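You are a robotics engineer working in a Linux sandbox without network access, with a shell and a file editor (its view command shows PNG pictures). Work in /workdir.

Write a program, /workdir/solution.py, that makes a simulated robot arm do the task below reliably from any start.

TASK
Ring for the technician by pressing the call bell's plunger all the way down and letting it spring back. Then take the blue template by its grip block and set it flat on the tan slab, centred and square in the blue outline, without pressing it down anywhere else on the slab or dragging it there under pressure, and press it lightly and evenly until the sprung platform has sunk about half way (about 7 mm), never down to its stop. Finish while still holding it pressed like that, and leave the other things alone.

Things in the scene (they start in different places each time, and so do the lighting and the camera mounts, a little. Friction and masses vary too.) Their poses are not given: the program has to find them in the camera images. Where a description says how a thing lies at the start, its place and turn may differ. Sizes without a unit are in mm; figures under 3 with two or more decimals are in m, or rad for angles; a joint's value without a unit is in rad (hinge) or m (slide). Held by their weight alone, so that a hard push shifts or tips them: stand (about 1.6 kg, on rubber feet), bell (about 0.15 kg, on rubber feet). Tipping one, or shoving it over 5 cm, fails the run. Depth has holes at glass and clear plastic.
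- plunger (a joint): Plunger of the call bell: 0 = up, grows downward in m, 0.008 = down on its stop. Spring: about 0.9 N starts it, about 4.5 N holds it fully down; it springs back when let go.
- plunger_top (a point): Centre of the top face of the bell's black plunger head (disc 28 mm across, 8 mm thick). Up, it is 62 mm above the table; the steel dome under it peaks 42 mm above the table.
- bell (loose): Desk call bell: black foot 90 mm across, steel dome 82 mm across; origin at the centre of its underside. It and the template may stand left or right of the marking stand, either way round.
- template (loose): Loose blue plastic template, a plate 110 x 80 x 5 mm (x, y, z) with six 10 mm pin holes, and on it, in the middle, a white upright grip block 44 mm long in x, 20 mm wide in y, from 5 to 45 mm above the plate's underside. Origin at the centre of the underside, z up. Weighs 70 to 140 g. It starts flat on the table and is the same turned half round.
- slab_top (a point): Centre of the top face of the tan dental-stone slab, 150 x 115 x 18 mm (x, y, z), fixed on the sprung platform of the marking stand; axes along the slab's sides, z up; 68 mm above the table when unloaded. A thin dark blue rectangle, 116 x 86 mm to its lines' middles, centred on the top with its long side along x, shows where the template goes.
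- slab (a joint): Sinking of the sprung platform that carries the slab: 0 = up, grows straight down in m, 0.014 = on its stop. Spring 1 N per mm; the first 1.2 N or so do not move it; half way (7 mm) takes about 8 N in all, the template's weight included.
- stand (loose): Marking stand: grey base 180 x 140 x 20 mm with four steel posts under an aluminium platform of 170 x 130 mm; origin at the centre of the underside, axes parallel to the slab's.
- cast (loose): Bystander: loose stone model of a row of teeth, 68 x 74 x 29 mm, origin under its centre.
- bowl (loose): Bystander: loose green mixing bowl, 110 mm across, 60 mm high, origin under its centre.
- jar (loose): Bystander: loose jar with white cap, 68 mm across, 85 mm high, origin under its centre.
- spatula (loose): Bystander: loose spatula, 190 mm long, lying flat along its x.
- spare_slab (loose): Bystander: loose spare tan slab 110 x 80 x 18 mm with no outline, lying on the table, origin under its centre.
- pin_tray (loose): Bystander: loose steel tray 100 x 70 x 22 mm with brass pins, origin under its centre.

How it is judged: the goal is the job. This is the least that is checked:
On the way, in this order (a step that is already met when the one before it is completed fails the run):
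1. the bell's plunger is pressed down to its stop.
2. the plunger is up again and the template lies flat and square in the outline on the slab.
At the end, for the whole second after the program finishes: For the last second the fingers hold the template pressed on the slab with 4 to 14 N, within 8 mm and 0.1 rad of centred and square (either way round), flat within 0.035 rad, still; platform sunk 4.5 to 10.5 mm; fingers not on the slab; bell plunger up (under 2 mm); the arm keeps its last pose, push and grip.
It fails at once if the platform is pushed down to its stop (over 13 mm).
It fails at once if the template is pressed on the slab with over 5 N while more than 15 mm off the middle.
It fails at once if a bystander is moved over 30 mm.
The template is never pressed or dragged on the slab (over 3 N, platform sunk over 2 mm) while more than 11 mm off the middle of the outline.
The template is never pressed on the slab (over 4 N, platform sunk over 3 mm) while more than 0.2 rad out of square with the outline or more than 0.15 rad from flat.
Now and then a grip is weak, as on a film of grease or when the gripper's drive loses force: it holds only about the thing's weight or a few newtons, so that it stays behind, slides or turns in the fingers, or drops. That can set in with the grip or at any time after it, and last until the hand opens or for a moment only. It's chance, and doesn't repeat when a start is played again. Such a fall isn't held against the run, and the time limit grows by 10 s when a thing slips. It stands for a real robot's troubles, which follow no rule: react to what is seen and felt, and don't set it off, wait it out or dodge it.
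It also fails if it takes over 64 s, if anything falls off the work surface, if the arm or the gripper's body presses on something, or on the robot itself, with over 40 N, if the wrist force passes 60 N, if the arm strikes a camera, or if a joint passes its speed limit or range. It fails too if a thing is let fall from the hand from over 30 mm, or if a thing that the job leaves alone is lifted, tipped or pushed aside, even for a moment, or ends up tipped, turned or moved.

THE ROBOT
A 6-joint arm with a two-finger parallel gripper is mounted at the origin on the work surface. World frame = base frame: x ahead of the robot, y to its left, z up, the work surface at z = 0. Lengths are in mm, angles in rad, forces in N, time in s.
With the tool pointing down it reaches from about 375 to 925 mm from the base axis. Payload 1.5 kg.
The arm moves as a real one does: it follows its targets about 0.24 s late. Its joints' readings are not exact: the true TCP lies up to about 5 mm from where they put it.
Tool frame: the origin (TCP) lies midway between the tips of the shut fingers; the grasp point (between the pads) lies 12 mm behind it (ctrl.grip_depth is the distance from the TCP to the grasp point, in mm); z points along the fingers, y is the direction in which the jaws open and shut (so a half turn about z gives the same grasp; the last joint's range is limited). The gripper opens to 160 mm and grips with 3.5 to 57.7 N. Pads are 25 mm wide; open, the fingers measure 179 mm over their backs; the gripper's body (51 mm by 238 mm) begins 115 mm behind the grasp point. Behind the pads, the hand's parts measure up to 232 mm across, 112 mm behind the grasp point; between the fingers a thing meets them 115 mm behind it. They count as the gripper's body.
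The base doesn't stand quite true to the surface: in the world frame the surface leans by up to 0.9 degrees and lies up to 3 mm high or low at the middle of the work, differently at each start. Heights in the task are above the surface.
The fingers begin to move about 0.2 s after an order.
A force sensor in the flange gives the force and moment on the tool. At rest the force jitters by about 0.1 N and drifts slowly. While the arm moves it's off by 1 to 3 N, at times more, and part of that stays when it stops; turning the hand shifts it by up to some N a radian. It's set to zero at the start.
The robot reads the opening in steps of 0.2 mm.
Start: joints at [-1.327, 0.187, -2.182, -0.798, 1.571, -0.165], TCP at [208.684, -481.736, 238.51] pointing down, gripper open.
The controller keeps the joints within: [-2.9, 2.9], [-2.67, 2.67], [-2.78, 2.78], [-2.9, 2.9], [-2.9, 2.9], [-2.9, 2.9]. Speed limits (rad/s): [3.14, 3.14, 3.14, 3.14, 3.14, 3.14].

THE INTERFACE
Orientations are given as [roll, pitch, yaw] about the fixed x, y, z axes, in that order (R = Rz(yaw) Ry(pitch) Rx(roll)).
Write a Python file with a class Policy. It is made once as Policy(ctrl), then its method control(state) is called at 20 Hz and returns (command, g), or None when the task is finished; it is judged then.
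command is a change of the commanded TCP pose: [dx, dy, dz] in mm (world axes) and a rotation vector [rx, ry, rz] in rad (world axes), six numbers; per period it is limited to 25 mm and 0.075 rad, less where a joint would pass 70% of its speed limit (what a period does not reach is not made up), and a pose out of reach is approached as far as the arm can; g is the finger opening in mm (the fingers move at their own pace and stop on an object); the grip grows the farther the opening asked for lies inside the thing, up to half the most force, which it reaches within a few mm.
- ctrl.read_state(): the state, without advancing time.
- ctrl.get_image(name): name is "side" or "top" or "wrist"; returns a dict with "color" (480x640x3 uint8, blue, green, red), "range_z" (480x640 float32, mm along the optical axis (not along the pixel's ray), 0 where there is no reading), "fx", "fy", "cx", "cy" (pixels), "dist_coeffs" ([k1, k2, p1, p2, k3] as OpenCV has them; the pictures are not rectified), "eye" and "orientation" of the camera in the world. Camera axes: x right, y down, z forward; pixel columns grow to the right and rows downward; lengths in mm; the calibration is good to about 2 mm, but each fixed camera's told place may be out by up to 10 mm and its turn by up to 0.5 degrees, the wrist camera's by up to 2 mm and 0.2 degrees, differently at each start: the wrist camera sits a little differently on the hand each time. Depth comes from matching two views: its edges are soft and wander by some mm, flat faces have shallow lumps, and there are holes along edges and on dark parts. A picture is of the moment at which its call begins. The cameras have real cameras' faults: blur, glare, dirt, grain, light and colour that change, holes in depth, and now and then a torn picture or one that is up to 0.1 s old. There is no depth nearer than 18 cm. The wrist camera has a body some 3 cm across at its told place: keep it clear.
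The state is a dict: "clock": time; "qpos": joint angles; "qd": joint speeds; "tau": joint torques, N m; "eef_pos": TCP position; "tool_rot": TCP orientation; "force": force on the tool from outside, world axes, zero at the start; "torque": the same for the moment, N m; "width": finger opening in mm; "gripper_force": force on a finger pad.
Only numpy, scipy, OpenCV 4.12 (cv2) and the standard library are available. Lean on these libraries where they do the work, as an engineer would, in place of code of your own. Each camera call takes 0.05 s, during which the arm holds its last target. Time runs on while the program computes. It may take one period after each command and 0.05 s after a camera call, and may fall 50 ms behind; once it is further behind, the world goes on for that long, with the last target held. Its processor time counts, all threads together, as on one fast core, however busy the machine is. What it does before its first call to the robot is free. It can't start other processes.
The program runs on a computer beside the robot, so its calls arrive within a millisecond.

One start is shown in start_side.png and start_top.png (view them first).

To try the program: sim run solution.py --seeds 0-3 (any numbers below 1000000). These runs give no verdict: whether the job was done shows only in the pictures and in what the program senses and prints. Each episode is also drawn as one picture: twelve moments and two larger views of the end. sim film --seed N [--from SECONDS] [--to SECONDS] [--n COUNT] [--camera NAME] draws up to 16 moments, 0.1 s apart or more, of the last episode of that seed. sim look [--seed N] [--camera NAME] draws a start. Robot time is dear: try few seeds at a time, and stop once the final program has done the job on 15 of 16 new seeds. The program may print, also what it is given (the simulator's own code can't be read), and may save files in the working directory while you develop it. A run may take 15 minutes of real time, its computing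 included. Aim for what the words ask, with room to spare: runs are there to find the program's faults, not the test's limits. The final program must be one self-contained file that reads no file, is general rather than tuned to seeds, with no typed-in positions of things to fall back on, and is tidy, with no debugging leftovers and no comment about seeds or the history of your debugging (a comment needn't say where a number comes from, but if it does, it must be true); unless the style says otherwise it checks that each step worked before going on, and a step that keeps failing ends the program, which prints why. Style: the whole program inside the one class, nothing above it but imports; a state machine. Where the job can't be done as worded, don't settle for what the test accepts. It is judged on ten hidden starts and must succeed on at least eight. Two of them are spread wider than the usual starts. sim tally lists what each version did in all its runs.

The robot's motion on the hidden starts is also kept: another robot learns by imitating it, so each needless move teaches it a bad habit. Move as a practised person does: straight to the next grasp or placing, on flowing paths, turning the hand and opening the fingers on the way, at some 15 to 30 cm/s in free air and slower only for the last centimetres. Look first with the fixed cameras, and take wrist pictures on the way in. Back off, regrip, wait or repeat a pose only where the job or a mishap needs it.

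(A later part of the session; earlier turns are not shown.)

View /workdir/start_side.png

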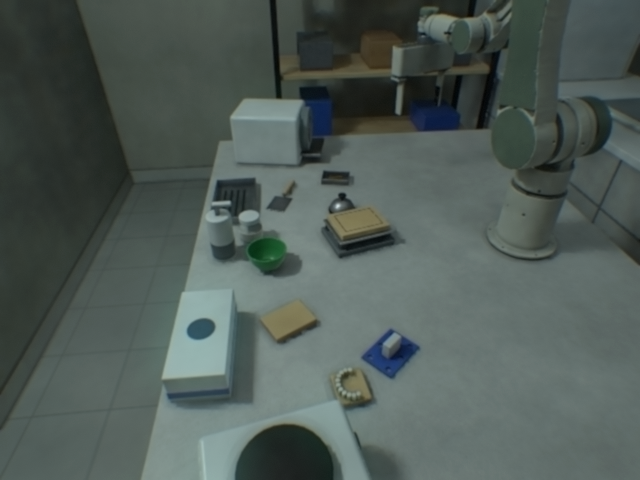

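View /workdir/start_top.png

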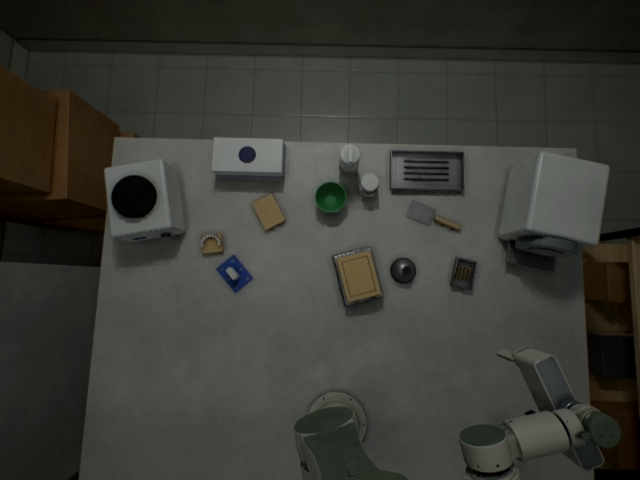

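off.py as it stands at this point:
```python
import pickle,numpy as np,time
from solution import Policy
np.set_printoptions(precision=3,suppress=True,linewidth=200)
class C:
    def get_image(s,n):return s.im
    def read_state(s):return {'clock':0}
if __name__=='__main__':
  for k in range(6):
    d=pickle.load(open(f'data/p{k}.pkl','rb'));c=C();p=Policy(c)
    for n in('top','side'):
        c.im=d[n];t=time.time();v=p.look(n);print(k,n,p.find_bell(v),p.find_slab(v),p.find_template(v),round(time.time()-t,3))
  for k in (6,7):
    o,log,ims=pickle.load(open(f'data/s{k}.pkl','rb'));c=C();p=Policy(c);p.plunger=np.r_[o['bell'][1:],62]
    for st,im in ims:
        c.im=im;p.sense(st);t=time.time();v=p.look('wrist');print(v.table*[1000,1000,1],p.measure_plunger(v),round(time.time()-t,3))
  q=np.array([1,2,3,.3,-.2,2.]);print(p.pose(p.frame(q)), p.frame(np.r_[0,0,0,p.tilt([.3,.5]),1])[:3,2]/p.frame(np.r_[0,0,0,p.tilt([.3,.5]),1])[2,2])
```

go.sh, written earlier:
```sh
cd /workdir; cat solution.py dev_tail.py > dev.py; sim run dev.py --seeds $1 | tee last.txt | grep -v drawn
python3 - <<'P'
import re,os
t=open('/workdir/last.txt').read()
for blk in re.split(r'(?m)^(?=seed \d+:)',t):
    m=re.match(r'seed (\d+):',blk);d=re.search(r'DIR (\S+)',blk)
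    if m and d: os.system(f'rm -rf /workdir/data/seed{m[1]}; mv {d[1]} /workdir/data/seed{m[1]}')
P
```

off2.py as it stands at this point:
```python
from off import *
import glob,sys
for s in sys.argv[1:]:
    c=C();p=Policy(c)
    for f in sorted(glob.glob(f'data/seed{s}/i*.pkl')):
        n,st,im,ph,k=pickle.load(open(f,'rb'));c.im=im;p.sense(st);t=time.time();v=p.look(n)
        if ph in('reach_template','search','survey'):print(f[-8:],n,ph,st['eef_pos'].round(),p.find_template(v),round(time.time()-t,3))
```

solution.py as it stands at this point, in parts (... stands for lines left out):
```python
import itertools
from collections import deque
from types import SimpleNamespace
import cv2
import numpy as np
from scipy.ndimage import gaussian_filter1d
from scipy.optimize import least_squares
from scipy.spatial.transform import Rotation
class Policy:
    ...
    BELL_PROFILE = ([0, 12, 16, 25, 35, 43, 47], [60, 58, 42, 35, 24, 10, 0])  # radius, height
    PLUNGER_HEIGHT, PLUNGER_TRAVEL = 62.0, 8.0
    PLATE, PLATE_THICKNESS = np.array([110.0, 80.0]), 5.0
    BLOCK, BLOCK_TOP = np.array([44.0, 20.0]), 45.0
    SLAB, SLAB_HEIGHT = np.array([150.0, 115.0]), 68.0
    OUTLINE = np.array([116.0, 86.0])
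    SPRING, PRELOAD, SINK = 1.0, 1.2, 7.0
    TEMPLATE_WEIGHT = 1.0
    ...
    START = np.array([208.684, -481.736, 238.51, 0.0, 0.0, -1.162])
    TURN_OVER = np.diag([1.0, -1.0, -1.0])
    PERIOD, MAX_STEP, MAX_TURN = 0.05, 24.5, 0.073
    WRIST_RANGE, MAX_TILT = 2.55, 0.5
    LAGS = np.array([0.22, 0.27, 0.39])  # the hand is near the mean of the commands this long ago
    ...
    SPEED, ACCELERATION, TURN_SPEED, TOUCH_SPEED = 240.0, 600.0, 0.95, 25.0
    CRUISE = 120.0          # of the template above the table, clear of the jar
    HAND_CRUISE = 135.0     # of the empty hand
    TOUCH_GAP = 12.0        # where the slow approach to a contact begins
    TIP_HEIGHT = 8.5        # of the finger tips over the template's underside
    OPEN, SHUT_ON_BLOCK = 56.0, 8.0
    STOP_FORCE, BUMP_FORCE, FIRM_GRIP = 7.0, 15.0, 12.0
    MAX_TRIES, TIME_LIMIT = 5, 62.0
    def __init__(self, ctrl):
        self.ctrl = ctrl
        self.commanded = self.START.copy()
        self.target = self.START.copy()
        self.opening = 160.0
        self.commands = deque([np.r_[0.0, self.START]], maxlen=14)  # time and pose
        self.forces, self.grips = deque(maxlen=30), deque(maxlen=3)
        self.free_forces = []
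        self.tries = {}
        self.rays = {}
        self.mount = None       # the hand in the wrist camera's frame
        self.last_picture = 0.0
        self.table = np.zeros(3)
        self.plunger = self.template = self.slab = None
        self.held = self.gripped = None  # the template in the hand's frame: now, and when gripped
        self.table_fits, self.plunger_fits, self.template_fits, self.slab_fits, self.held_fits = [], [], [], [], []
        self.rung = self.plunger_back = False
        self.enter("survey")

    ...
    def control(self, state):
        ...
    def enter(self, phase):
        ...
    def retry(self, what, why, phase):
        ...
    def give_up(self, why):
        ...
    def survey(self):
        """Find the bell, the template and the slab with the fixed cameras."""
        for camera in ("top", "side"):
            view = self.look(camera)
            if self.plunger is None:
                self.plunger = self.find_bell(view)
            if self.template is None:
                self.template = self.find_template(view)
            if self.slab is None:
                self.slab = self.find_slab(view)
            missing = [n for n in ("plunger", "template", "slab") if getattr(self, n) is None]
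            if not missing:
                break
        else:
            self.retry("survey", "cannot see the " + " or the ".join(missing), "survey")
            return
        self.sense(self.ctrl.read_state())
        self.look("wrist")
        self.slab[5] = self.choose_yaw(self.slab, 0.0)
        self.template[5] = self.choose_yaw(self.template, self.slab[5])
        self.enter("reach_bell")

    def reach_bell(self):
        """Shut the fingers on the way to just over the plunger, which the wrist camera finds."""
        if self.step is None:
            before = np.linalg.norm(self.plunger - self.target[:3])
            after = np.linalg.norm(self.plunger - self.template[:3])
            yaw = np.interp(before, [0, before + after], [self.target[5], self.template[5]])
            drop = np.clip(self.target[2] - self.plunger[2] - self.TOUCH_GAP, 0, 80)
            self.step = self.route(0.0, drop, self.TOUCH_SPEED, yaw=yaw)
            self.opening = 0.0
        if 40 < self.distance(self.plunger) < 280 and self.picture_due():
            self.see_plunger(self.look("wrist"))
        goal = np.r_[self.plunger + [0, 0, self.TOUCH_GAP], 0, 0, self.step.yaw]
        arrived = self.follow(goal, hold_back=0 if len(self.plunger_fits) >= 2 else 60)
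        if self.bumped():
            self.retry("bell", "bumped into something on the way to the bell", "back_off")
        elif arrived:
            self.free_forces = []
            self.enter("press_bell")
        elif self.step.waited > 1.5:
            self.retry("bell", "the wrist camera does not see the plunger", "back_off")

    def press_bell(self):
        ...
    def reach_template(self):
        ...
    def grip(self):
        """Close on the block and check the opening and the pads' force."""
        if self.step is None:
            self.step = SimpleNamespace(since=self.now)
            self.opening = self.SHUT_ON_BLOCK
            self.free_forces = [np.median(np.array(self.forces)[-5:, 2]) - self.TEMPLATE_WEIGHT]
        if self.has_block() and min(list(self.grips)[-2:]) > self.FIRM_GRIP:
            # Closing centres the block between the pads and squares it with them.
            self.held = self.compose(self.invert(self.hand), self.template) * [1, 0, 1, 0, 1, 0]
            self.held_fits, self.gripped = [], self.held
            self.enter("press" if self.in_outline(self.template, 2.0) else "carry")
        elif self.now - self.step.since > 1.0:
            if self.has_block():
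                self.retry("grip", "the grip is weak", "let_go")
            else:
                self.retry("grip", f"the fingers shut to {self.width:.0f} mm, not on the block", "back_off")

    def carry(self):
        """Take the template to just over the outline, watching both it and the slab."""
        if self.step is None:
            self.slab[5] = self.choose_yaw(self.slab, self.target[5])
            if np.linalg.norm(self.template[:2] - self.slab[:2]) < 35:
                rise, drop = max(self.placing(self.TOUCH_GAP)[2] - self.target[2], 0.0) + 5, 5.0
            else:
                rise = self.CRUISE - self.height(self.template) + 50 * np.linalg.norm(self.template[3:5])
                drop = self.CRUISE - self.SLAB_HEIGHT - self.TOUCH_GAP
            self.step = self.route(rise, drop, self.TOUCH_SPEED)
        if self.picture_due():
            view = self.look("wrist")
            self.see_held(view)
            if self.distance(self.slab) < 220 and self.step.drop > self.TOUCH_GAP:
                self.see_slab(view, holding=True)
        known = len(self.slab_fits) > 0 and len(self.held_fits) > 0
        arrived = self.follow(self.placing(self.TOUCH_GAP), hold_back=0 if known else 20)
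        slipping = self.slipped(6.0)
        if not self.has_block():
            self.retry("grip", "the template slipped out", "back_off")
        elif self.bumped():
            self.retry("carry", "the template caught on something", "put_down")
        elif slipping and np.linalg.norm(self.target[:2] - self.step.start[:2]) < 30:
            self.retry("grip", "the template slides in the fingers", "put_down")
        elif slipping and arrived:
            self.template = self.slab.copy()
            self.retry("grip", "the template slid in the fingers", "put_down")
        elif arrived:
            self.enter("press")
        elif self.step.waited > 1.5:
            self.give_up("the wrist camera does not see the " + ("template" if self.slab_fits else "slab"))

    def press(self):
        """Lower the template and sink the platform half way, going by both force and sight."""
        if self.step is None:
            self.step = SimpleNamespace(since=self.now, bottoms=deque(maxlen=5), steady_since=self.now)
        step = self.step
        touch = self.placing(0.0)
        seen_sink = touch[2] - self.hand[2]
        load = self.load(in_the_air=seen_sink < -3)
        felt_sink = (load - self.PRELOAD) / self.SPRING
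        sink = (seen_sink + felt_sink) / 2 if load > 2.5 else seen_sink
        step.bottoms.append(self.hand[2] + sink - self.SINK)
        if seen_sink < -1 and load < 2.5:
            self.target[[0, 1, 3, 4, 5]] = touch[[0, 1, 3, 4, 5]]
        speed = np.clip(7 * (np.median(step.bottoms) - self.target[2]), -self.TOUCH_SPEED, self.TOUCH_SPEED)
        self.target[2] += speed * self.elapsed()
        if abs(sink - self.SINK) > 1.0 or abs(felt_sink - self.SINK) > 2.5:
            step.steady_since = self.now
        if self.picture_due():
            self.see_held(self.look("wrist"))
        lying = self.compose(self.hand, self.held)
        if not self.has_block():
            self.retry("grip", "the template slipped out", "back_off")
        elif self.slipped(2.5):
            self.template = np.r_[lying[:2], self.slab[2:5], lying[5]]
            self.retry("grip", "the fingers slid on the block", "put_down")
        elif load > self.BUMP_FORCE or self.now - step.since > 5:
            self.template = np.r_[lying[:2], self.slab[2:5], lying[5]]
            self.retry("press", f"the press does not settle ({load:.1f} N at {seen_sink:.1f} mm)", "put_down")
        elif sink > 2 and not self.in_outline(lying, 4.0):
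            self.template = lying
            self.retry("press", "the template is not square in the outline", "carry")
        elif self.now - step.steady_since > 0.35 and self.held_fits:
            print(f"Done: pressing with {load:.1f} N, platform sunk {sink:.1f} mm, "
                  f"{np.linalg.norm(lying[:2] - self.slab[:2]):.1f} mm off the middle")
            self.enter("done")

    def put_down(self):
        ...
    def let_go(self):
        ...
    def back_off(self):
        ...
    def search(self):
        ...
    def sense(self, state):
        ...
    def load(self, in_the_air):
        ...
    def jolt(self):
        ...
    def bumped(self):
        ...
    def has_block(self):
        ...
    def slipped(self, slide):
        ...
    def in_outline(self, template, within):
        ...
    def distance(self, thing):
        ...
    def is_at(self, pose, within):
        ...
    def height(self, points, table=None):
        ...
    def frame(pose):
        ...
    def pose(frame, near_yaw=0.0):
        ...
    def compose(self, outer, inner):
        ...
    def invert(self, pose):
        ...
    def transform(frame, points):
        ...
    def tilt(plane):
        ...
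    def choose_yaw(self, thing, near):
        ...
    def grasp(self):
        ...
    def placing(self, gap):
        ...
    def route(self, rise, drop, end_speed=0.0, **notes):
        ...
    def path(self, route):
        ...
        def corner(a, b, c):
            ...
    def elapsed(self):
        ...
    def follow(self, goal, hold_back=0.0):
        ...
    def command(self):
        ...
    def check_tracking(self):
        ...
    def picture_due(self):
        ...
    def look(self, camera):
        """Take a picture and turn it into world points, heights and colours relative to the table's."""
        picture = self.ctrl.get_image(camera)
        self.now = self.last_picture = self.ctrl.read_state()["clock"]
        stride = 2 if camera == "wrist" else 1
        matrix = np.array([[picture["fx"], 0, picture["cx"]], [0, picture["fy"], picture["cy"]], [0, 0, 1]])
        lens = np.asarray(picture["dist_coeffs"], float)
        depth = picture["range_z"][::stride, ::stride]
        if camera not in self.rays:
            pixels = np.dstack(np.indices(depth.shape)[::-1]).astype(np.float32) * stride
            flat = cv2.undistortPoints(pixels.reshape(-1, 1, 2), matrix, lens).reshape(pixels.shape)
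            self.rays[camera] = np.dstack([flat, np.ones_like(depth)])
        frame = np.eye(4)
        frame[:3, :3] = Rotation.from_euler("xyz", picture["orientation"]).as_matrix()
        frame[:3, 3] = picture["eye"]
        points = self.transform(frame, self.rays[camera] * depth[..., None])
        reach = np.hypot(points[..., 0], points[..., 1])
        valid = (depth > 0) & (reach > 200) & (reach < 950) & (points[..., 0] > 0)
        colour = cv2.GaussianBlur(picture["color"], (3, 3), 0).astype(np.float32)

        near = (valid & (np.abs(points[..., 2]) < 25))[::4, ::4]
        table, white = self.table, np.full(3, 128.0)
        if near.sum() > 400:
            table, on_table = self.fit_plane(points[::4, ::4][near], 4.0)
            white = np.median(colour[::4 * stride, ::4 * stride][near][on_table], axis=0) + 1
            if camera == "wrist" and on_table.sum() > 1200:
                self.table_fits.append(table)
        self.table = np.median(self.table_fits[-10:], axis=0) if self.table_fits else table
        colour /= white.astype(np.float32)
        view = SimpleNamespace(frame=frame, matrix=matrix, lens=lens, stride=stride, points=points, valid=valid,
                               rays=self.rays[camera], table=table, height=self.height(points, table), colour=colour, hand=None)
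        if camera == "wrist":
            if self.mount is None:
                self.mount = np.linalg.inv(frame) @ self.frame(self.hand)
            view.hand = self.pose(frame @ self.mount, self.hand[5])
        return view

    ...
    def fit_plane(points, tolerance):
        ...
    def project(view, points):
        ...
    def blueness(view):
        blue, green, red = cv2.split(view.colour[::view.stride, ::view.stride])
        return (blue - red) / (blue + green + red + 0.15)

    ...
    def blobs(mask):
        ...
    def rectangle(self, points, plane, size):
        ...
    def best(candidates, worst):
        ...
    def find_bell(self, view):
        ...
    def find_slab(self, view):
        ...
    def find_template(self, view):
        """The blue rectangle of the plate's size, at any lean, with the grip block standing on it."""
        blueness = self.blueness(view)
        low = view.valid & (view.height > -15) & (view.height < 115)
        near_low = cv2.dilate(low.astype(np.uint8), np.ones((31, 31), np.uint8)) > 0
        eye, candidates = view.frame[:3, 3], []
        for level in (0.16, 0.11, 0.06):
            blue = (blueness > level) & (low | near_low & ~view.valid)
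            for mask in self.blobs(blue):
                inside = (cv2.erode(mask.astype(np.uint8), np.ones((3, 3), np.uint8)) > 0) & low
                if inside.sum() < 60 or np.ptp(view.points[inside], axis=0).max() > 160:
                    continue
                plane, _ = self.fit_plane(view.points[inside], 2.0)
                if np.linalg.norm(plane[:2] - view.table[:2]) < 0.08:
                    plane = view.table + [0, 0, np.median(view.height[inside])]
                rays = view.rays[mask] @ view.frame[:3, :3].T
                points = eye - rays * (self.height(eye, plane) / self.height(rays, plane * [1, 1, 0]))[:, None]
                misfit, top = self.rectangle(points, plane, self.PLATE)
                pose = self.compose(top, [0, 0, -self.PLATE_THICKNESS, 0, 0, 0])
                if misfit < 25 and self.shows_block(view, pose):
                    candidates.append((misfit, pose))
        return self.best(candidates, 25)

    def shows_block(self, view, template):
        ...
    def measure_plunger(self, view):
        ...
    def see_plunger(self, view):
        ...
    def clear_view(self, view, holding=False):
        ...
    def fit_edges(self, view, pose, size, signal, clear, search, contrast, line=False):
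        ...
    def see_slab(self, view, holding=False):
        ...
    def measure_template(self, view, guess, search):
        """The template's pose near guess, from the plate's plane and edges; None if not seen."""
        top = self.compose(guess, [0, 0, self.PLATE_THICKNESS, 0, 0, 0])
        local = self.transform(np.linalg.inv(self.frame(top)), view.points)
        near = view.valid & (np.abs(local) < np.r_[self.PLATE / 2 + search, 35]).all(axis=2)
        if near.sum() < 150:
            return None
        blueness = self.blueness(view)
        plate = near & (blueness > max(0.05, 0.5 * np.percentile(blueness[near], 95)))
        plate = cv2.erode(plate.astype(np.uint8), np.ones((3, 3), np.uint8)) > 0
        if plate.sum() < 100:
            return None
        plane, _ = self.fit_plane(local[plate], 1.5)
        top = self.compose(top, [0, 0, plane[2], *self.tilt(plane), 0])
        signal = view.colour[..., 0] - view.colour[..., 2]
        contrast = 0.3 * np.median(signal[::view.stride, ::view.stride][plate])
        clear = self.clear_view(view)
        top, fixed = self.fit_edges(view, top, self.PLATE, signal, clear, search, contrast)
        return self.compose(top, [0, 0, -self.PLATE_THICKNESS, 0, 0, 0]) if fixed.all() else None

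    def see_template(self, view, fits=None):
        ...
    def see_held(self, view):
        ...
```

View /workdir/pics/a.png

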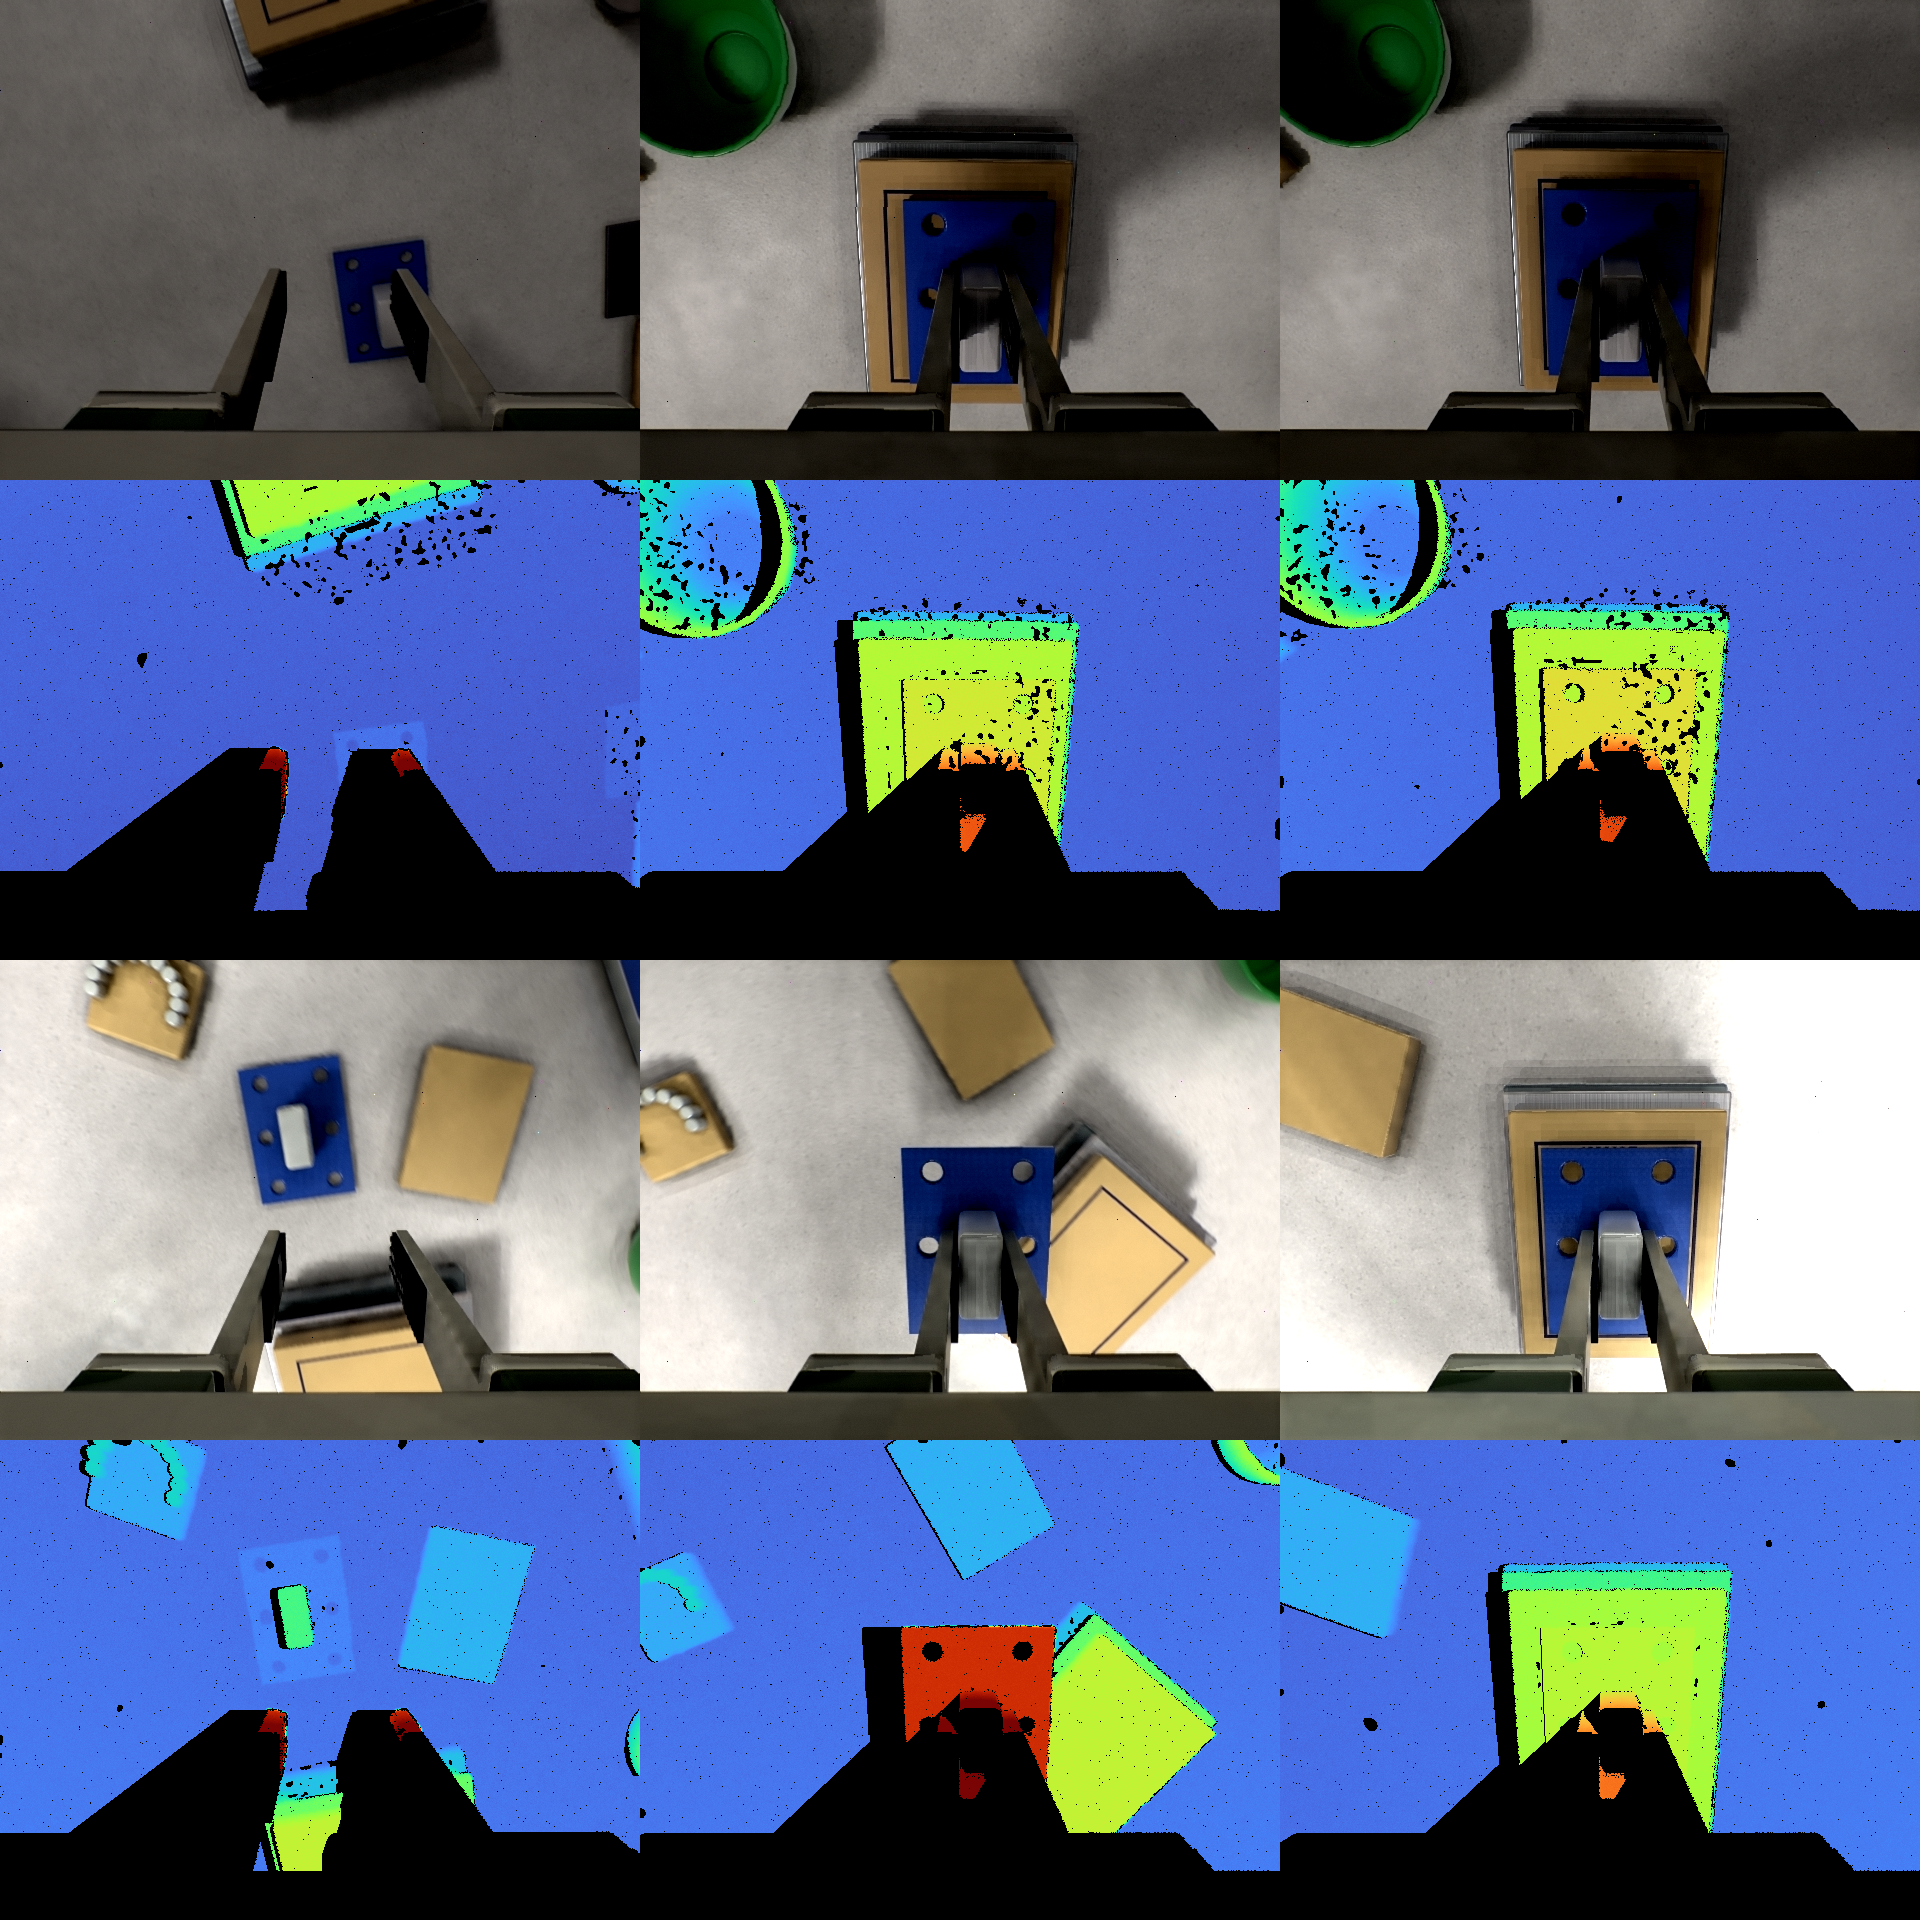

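```bash
cd /workdir; python3 - <<'E'
s=open('solution.py').read()
s=s.replace("        signal = view.colour[..., 0] - view.colour[..., 2]\n","        signal = self.sig(view.colour)\n")
open('tmpsol.py','w').write(s)
E
cat > off4.py <<'E'
from off import *
from tmpsol import Policy
import glob,sys,cv2
sigs={'clip':lambda c:np.maximum(c[...,0]-c[...,2],0),
'clipmax':lambda c:np.maximum(c[...,0]-np.maximum(c[...,1],c[...,2]),0),
'norm':lambda c:np.maximum(c[...,0]-c[...,2],0)/(c.sum(2)+.15),
'norm.5':lambda c:np.maximum(c[...,0]-c[...,2],0)/(c.sum(2)+.5)}
for s in sys.argv[1:]:
  c=C();p=Policy(c);res={k:[] for k in sigs};hs=[];grp=0;last=None
  for f in sorted(glob.glob(f'data/seed{s}/i*.pkl')):
    n,st,im,ph,k=pickle.load(open(f,'rb'));c.im=im;p.sense(st);v=p.look(n)
    if ph=='let_go':break
    if ph in('carry','press','put_down'):
        for name,g in sigs.items():
            p.sig=g;m=p.measure_template(v,p.compose(v.hand,k['held']),8)
            res[name].append(np.full(6,np.nan) if m is None else p.compose(p.invert(v.hand),m))
    if ph=='press':
        l=p.transform(np.linalg.inv(p.frame(k['slab'])),v.points)
        m=v.valid&(abs(l[...,0])<72)&(abs(l[...,1])<55)&((abs(l[...,0])>61)|(abs(l[...,1])>46))&(abs(l[...,2])<14)
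        hs.append((68-np.median(v.height[m]),-np.median(l[m][:,2]),p.slab is None and k['slab'][2]-p.compose(v.hand,k['held'])[2],st['force'][2]))
  print('seed',s);print(np.array(hs).T.round(1))
  for name,r in res.items():
    r=np.array(r);d=r-np.nanmedian(r[:5],0);print('  ',name,np.nanmedian(r[:5],0)[[0,1,5]],'maxdev',np.nanmax(abs(d),0)[[0,1,5]],'last',d[-1][[0,1,5]],'miss',np.isnan(r[:,0]).sum())
E
python3 off4.py 0 1 2 3 4 5
```

```text
seed 0
[[5.7]
 [6.6]
 [6.8]
 [6.3]]
   clip [-0.284 -0.883  0.002] maxdev [0.372 0.216 0.003] last [-0.068  0.027 -0.   ] miss 0
   clipmax [-0.316 -0.858  0.001] maxdev [0.339 0.326 0.003] last [-0.247  0.171  0.001] miss 0
   norm [-0.178 -0.872  0.001] maxdev [0.26  0.217 0.004] last [-0.049  0.076 -0.   ] miss 0
   norm.5 [-0.207 -0.872  0.001] maxdev [0.282 0.202 0.004] last [-0.034  0.067 -0.   ] miss 0
seed 1
[[5.5]
 [6.3]
 [6.4]
 [5.9]]
   clip [0.214 0.982 0.002] maxdev [0.479 0.494 0.005] last [-0.357 -0.007 -0.005] miss 0
   clipmax [0.228 1.136 0.002] maxdev [0.36  0.442 0.006] last [-0.274 -0.121 -0.001] miss 0
   norm [0.171 0.735 0.002] maxdev [0.357 0.507 0.002] last [ 0.169 -0.017  0.002] miss 0
   norm.5 [0.23  0.811 0.003] maxdev [0.3   0.462 0.003] last [-0.147  0.004  0.001] miss 0
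seed 2
[[ -0.5  -0.5  -0.5  -0.5  -0.5  -0.5  -0.5   0.7   2.6   3.7   4.6   4.9   5.2]
 [  0.8   0.9   0.9   0.9   0.9   0.9   0.9   2.1   4.1   5.2   6.1   6.3   6.7]
 [-25.2 -15.6 -11.1  -8.2  -5.4  -2.7  -0.1   2.1   4.2   5.2   6.2   6.5   6.8]
 [ -1.7  -2.   -1.6  -1.6  -1.5  -1.3  -1.6   1.3   2.7   4.5   5.2   5.8   5.8]]
   clip [ 0.295 -0.58  -0.002] maxdev [0.375 0.471 0.006] last [-0.263 -0.379  0.006] miss 0
   clipmax [ 0.295 -0.579 -0.002] maxdev [0.373 0.518 0.006] last [-0.288 -0.398  0.005] miss 0
   norm [ 0.338 -0.624 -0.   ] maxdev [0.526 0.572 0.006] last [-0.505 -0.552  0.004] miss 0
   norm.5 [ 0.425 -0.708  0.002] maxdev [0.542 0.528 0.007] last [-0.542 -0.417  0.002] miss 0
seed 3
[[ -0.5  -0.5  -0.5  -0.5  -0.5  -0.5   0.9   2.9   4.2   4.9   5.2   5.4   5.6]
 [  0.3   0.3   0.3   0.3   0.4   0.4   1.8   3.8   5.2   5.8   6.1   6.4   6.5]
 [-19.6 -12.2  -9.2  -6.5  -3.1  -1.8   1.9   4.1   5.4   6.    6.3   6.5   6.6]
 [ -2.8  -2.2  -2.2  -1.8  -1.8  -1.9   0.9   3.3   4.3   5.    5.2   5.9   5.6]]
   clip [-0.209 -0.405  0.001] maxdev [0.348 0.4   0.003] last [ 0.008 -0.217 -0.001] miss 0
   clipmax [-0.219 -0.414  0.   ] maxdev [0.351 0.395 0.003] last [-0.074 -0.045  0.   ] miss 0
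   norm [-0.441 -0.511  0.003] maxdev [0.58  0.395 0.005] last [ 0.108 -0.224 -0.002] miss 0
   norm.5 [-0.28  -0.442  0.001] maxdev [0.598 0.369 0.006] last [ 0.095 -0.189  0.   ] miss 0
seed 4
[[ -0.5  -0.5  -0.5  -0.6  -0.5  -0.5  -0.5  -0.2   2.    4.3   4.7   5.3   5.5   5.6]
 [  0.4   0.4   0.4   0.4   0.4   0.5   0.5   0.8   3.    5.3   5.7   6.4   6.6   6.7]
 [-26.8 -16.2 -11.1  -9.   -5.4  -2.8  -0.2   1.    3.2   5.5   5.9   6.5   6.7   6.8]
 [ -1.6  -1.7  -1.7  -0.7  -1.2  -1.2  -0.9   1.6   3.1   5.    5.7   6.1   5.9   6.1]]
   clip [ 0.255 -0.355  0.005] maxdev [0.756 0.55  0.005] last [-0.325  0.097 -0.002] miss 0
   clipmax [ 0.255 -0.355  0.005] maxdev [0.734 0.546 0.005] last [-0.28   0.082 -0.001] miss 0
   norm [ 0.374 -0.383  0.001] maxdev [0.947 0.465 0.006] last [-0.091  0.103  0.003] miss 0
   norm.5 [ 0.354 -0.365  0.002] maxdev [0.876 0.507 0.006] last [-0.242  0.072  0.003] miss 0
seed 5
[[ -0.4  -0.3  -0.3  -0.3  -0.3  -0.3   1.5]
 [  0.    0.1   0.1   0.2   0.2   0.2   2.1]
 [-17.6 -11.7  -8.4  -6.   -3.   -0.2   2.1]
 [ -1.9  -1.3  -0.7  -0.7  -1.   -0.5   1.9]]
   clip [ 0.622 -0.775 -0.002] maxdev [1.37  0.751 0.008] last [-1.173 -0.328 -0.007] miss 0
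   clipmax [ 0.321 -0.719 -0.002] maxdev [1.008 0.535 0.01 ] last [-0.855 -0.344 -0.007] miss 0
   norm [ 0.196 -0.994 -0.   ] maxdev [0.33  0.515 0.007] last [-0.05   0.075 -0.006] miss 0
   norm.5 [ 0.252 -0.896 -0.001] maxdev [0.493 0.471 0.007] last [-0.343  0.012 -0.006] miss 0
```

```bash
cd /workdir; python3 - <<'E'
s=open('solution.py').read()
def rep(a,b):
    global s
    assert s.count(a)==1,(a,s.count(a));s=s.replace(a,b)
rep('''        blue, green, red = cv2.split(view.colour[::view.stride, ::view.stride])
        return (blue - red) / (blue + green + red + 0.15)
''','''        """How blue each pixel is, whatever its shade; grey and tan alike give zero."""
        blue, green, red = cv2.split(view.colour)
        return np.maximum(blue - red, 0) / (blue + green + red + 0.15)
''')
rep('''        blueness = self.blueness(view)
        low =''','''        blueness = self.blueness(view)[::view.stride, ::view.stride]
        low =''')
rep('''        blueness = self.blueness(view)
        plate =''','''        signal = self.blueness(view)
        blueness = signal[::view.stride, ::view.stride]
        plate =''')
rep('''        signal = view.colour[..., 0] - view.colour[..., 2]
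        contrast = 0.3 * np.median(signal[::view.stride, ::view.stride][plate])
''','''        contrast = 0.25 * np.median(blueness[plate])
''')
rep('''        picture = self.ctrl.get_image(camera)
        self.now = self.last_picture = self.ctrl.read_state()["clock"]
''','''        hand = self.hand
        picture = self.ctrl.get_image(camera)
        self.sense(self.ctrl.read_state())
        self.last_picture = self.now
''')
rep("np.linalg.inv(frame) @ self.frame(self.hand)","np.linalg.inv(frame) @ self.frame(hand)")
rep('''        self.sense(self.ctrl.read_state())
        self.look("wrist")
''','''        self.look("wrist")
''')
rep('''        if self.picture_due():
            self.see_held(self.look("wrist"))
        lying =''','''        lying =''')
rep('''        step = self.step
        touch =''','''        step = self.step
        if self.picture_due():
            self.see_held(self.look("wrist"))
        touch =''')
rep("self.hand[2] + sink - self.SINK)","self.hand[2] + sink - self.SINK - self.GIVE)")
rep("abs(sink - self.SINK) > 1.0","abs(sink - self.SINK) > 0.8")
rep("step.steady_since > 0.35","step.steady_since > 0.3")
rep('''    LAGS =''','''    GIVE = 0.7              # how far the arm yields under the press
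    LAGS =''')
rep('''        return max(self.grips) < self.FIRM_GRIP or np.linalg.norm(moved[:3]) > slide \\
            or np.linalg.norm(moved[3:]) > 0.1''','''        return max(self.grips) < self.FIRM_GRIP or abs(moved[2]) > slide or np.linalg.norm(moved[3:]) > 0.1''')
rep("self.slipped(2.5)","self.slipped(2.0)")
rep("self.forces, self.grips = deque(maxlen=30), deque(maxlen=3)","self.forces, self.grips = deque(maxlen=30), deque(maxlen=4)")
rep("min(list(self.grips)[-2:]) > self.FIRM_GRIP","min(list(self.grips)[-2:]) > self.FIRM_GRIP")
open('solution.py','w').write(s)
E
cat > fault_tail.py <<'E'

Dev = Policy
class Policy(Dev):
    fired = None
    def control(s, st):
        out = super().control(st)
        if out is None: return out
        if s.fired is None and (TRIGGER): s.fired = s.now; print('FAULT at', round(s.now, 2), s.hand)
        if s.fired is not None and s.now - s.fired < DURATION and out[1] < 20: return out[0], WIDTH
        return out
E
cat > fault.sh <<'E'
cd /workdir; cat solution.py dev_tail.py > fault.py; sed -e "s/TRIGGER/$2/" -e "s/DURATION/$3/" -e "s/WIDTH/$4/" fault_tail.py >> fault.py
sed -e 's/cat solution.py dev_tail.py > dev.py; sim run dev.py/sim run fault.py/' go.sh > go2.sh; bash go2.sh $1; grep drawn last.txt
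E
bash fault.sh 5 "s.phase=='carry'" 0.5 23; bash fault.sh 6-7 "s.phase=='carry' and s.distance(s.slab)<190" 0.2 24
```

```text
seed 5: ran (20.22 s, 0.12 s of it while the program computed)
  peaks (forces smoothed over 0.04 s; joint_speed as a share of its limit): {'wrist_N': 18.71, 'joint_speed': 0.45}
  printed:
    DIR /workdir/data/r586536076_7333
    FAULT at 8.88 [ 505.658 -246.511    6.569    0.007   -0.001    1.247]
    9.2 s: the template slipped out; trying again
    12.8 s: the template slipped out; trying again
    Done: pressing with 7.4 N, platform sunk 6.4 mm, 0.9 mm off the middle
    survey@0.00 reach_bell@0.23 press_bell@3.88 reach_template@5.08 grip@8.32 carry@8.82 back_off@9.18 search@9.93 reach_template@10.07 grip@11.28 carry@11.78 back_off@12.78 search@13.28 reach_template@13.43 grip@14.72 carry@15.22 press@17.38 done@18.93 maxcpu 0.030
1 run
seed 5 drawn, picture: /workdir/pics/film_15_5.png
seed 6: ran (25.85 s, 0.15 s of it while the program computed)
  peaks (forces smoothed over 0.04 s; joint_speed as a share of its limit): {'wrist_N': 15.82, 'joint_speed': 0.46}
  printed:
    DIR /workdir/data/r443480444_12398
    9.2 s: the template slides in the fingers; trying again
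    FAULT at 13.8 [561.648 -45.976 135.644  -0.004   0.012   0.592]
    14.1 s: the template slipped out; trying again
    17.2 s: the fingers shut to 25 mm, not on the block; trying again
    20.9 s: the fingers shut to 24 mm, not on the block; trying again
    Stopped: the fingers shut to 24 mm, not on the block, and that was try 5
    survey@0.00 reach_bell@0.25 press_bell@3.95 reach_template@5.25 grip@8.40 carry@8.90 put_down@9.25 back_off@9.45 search@10.40 reach_template@10.55 grip@11.75 carry@12.25 back_off@14.10 search@14.60 reach_template@14.75 grip@16.20 back_off@17.25 search@18.30 reach_template@18.45 grip@19.85 back_off@20.90 search@21.95 reach_template@22.10 grip@23.50 done@24.55 maxcpu 0.031
seed 7: ran (15.24 s, 0.19 s of it while the program computed)
  peaks (forces smoothed over 0.04 s; joint_speed as a share of its limit): {'wrist_N': 10.8, 'joint_speed': 0.19}
  printed:
    DIR /workdir/data/r433657865_12399
    FAULT at 9.99 [518.241 280.137 136.874   0.01   -0.011   0.204]
    10.3 s: the template slipped out; trying again
    Stopped: cannot find the template lying with its grip block up
    survey@0.00 reach_bell@0.24 press_bell@2.64 reach_template@3.94 grip@8.34 carry@8.84 back_off@10.29 search@10.84 done@13.94 maxcpu 0.051
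2 run
seed 6 drawn, picture: /workdir/pics/film_17_6.png
seed 7 drawn, picture: /workdir/pics/film_17_7.png
```

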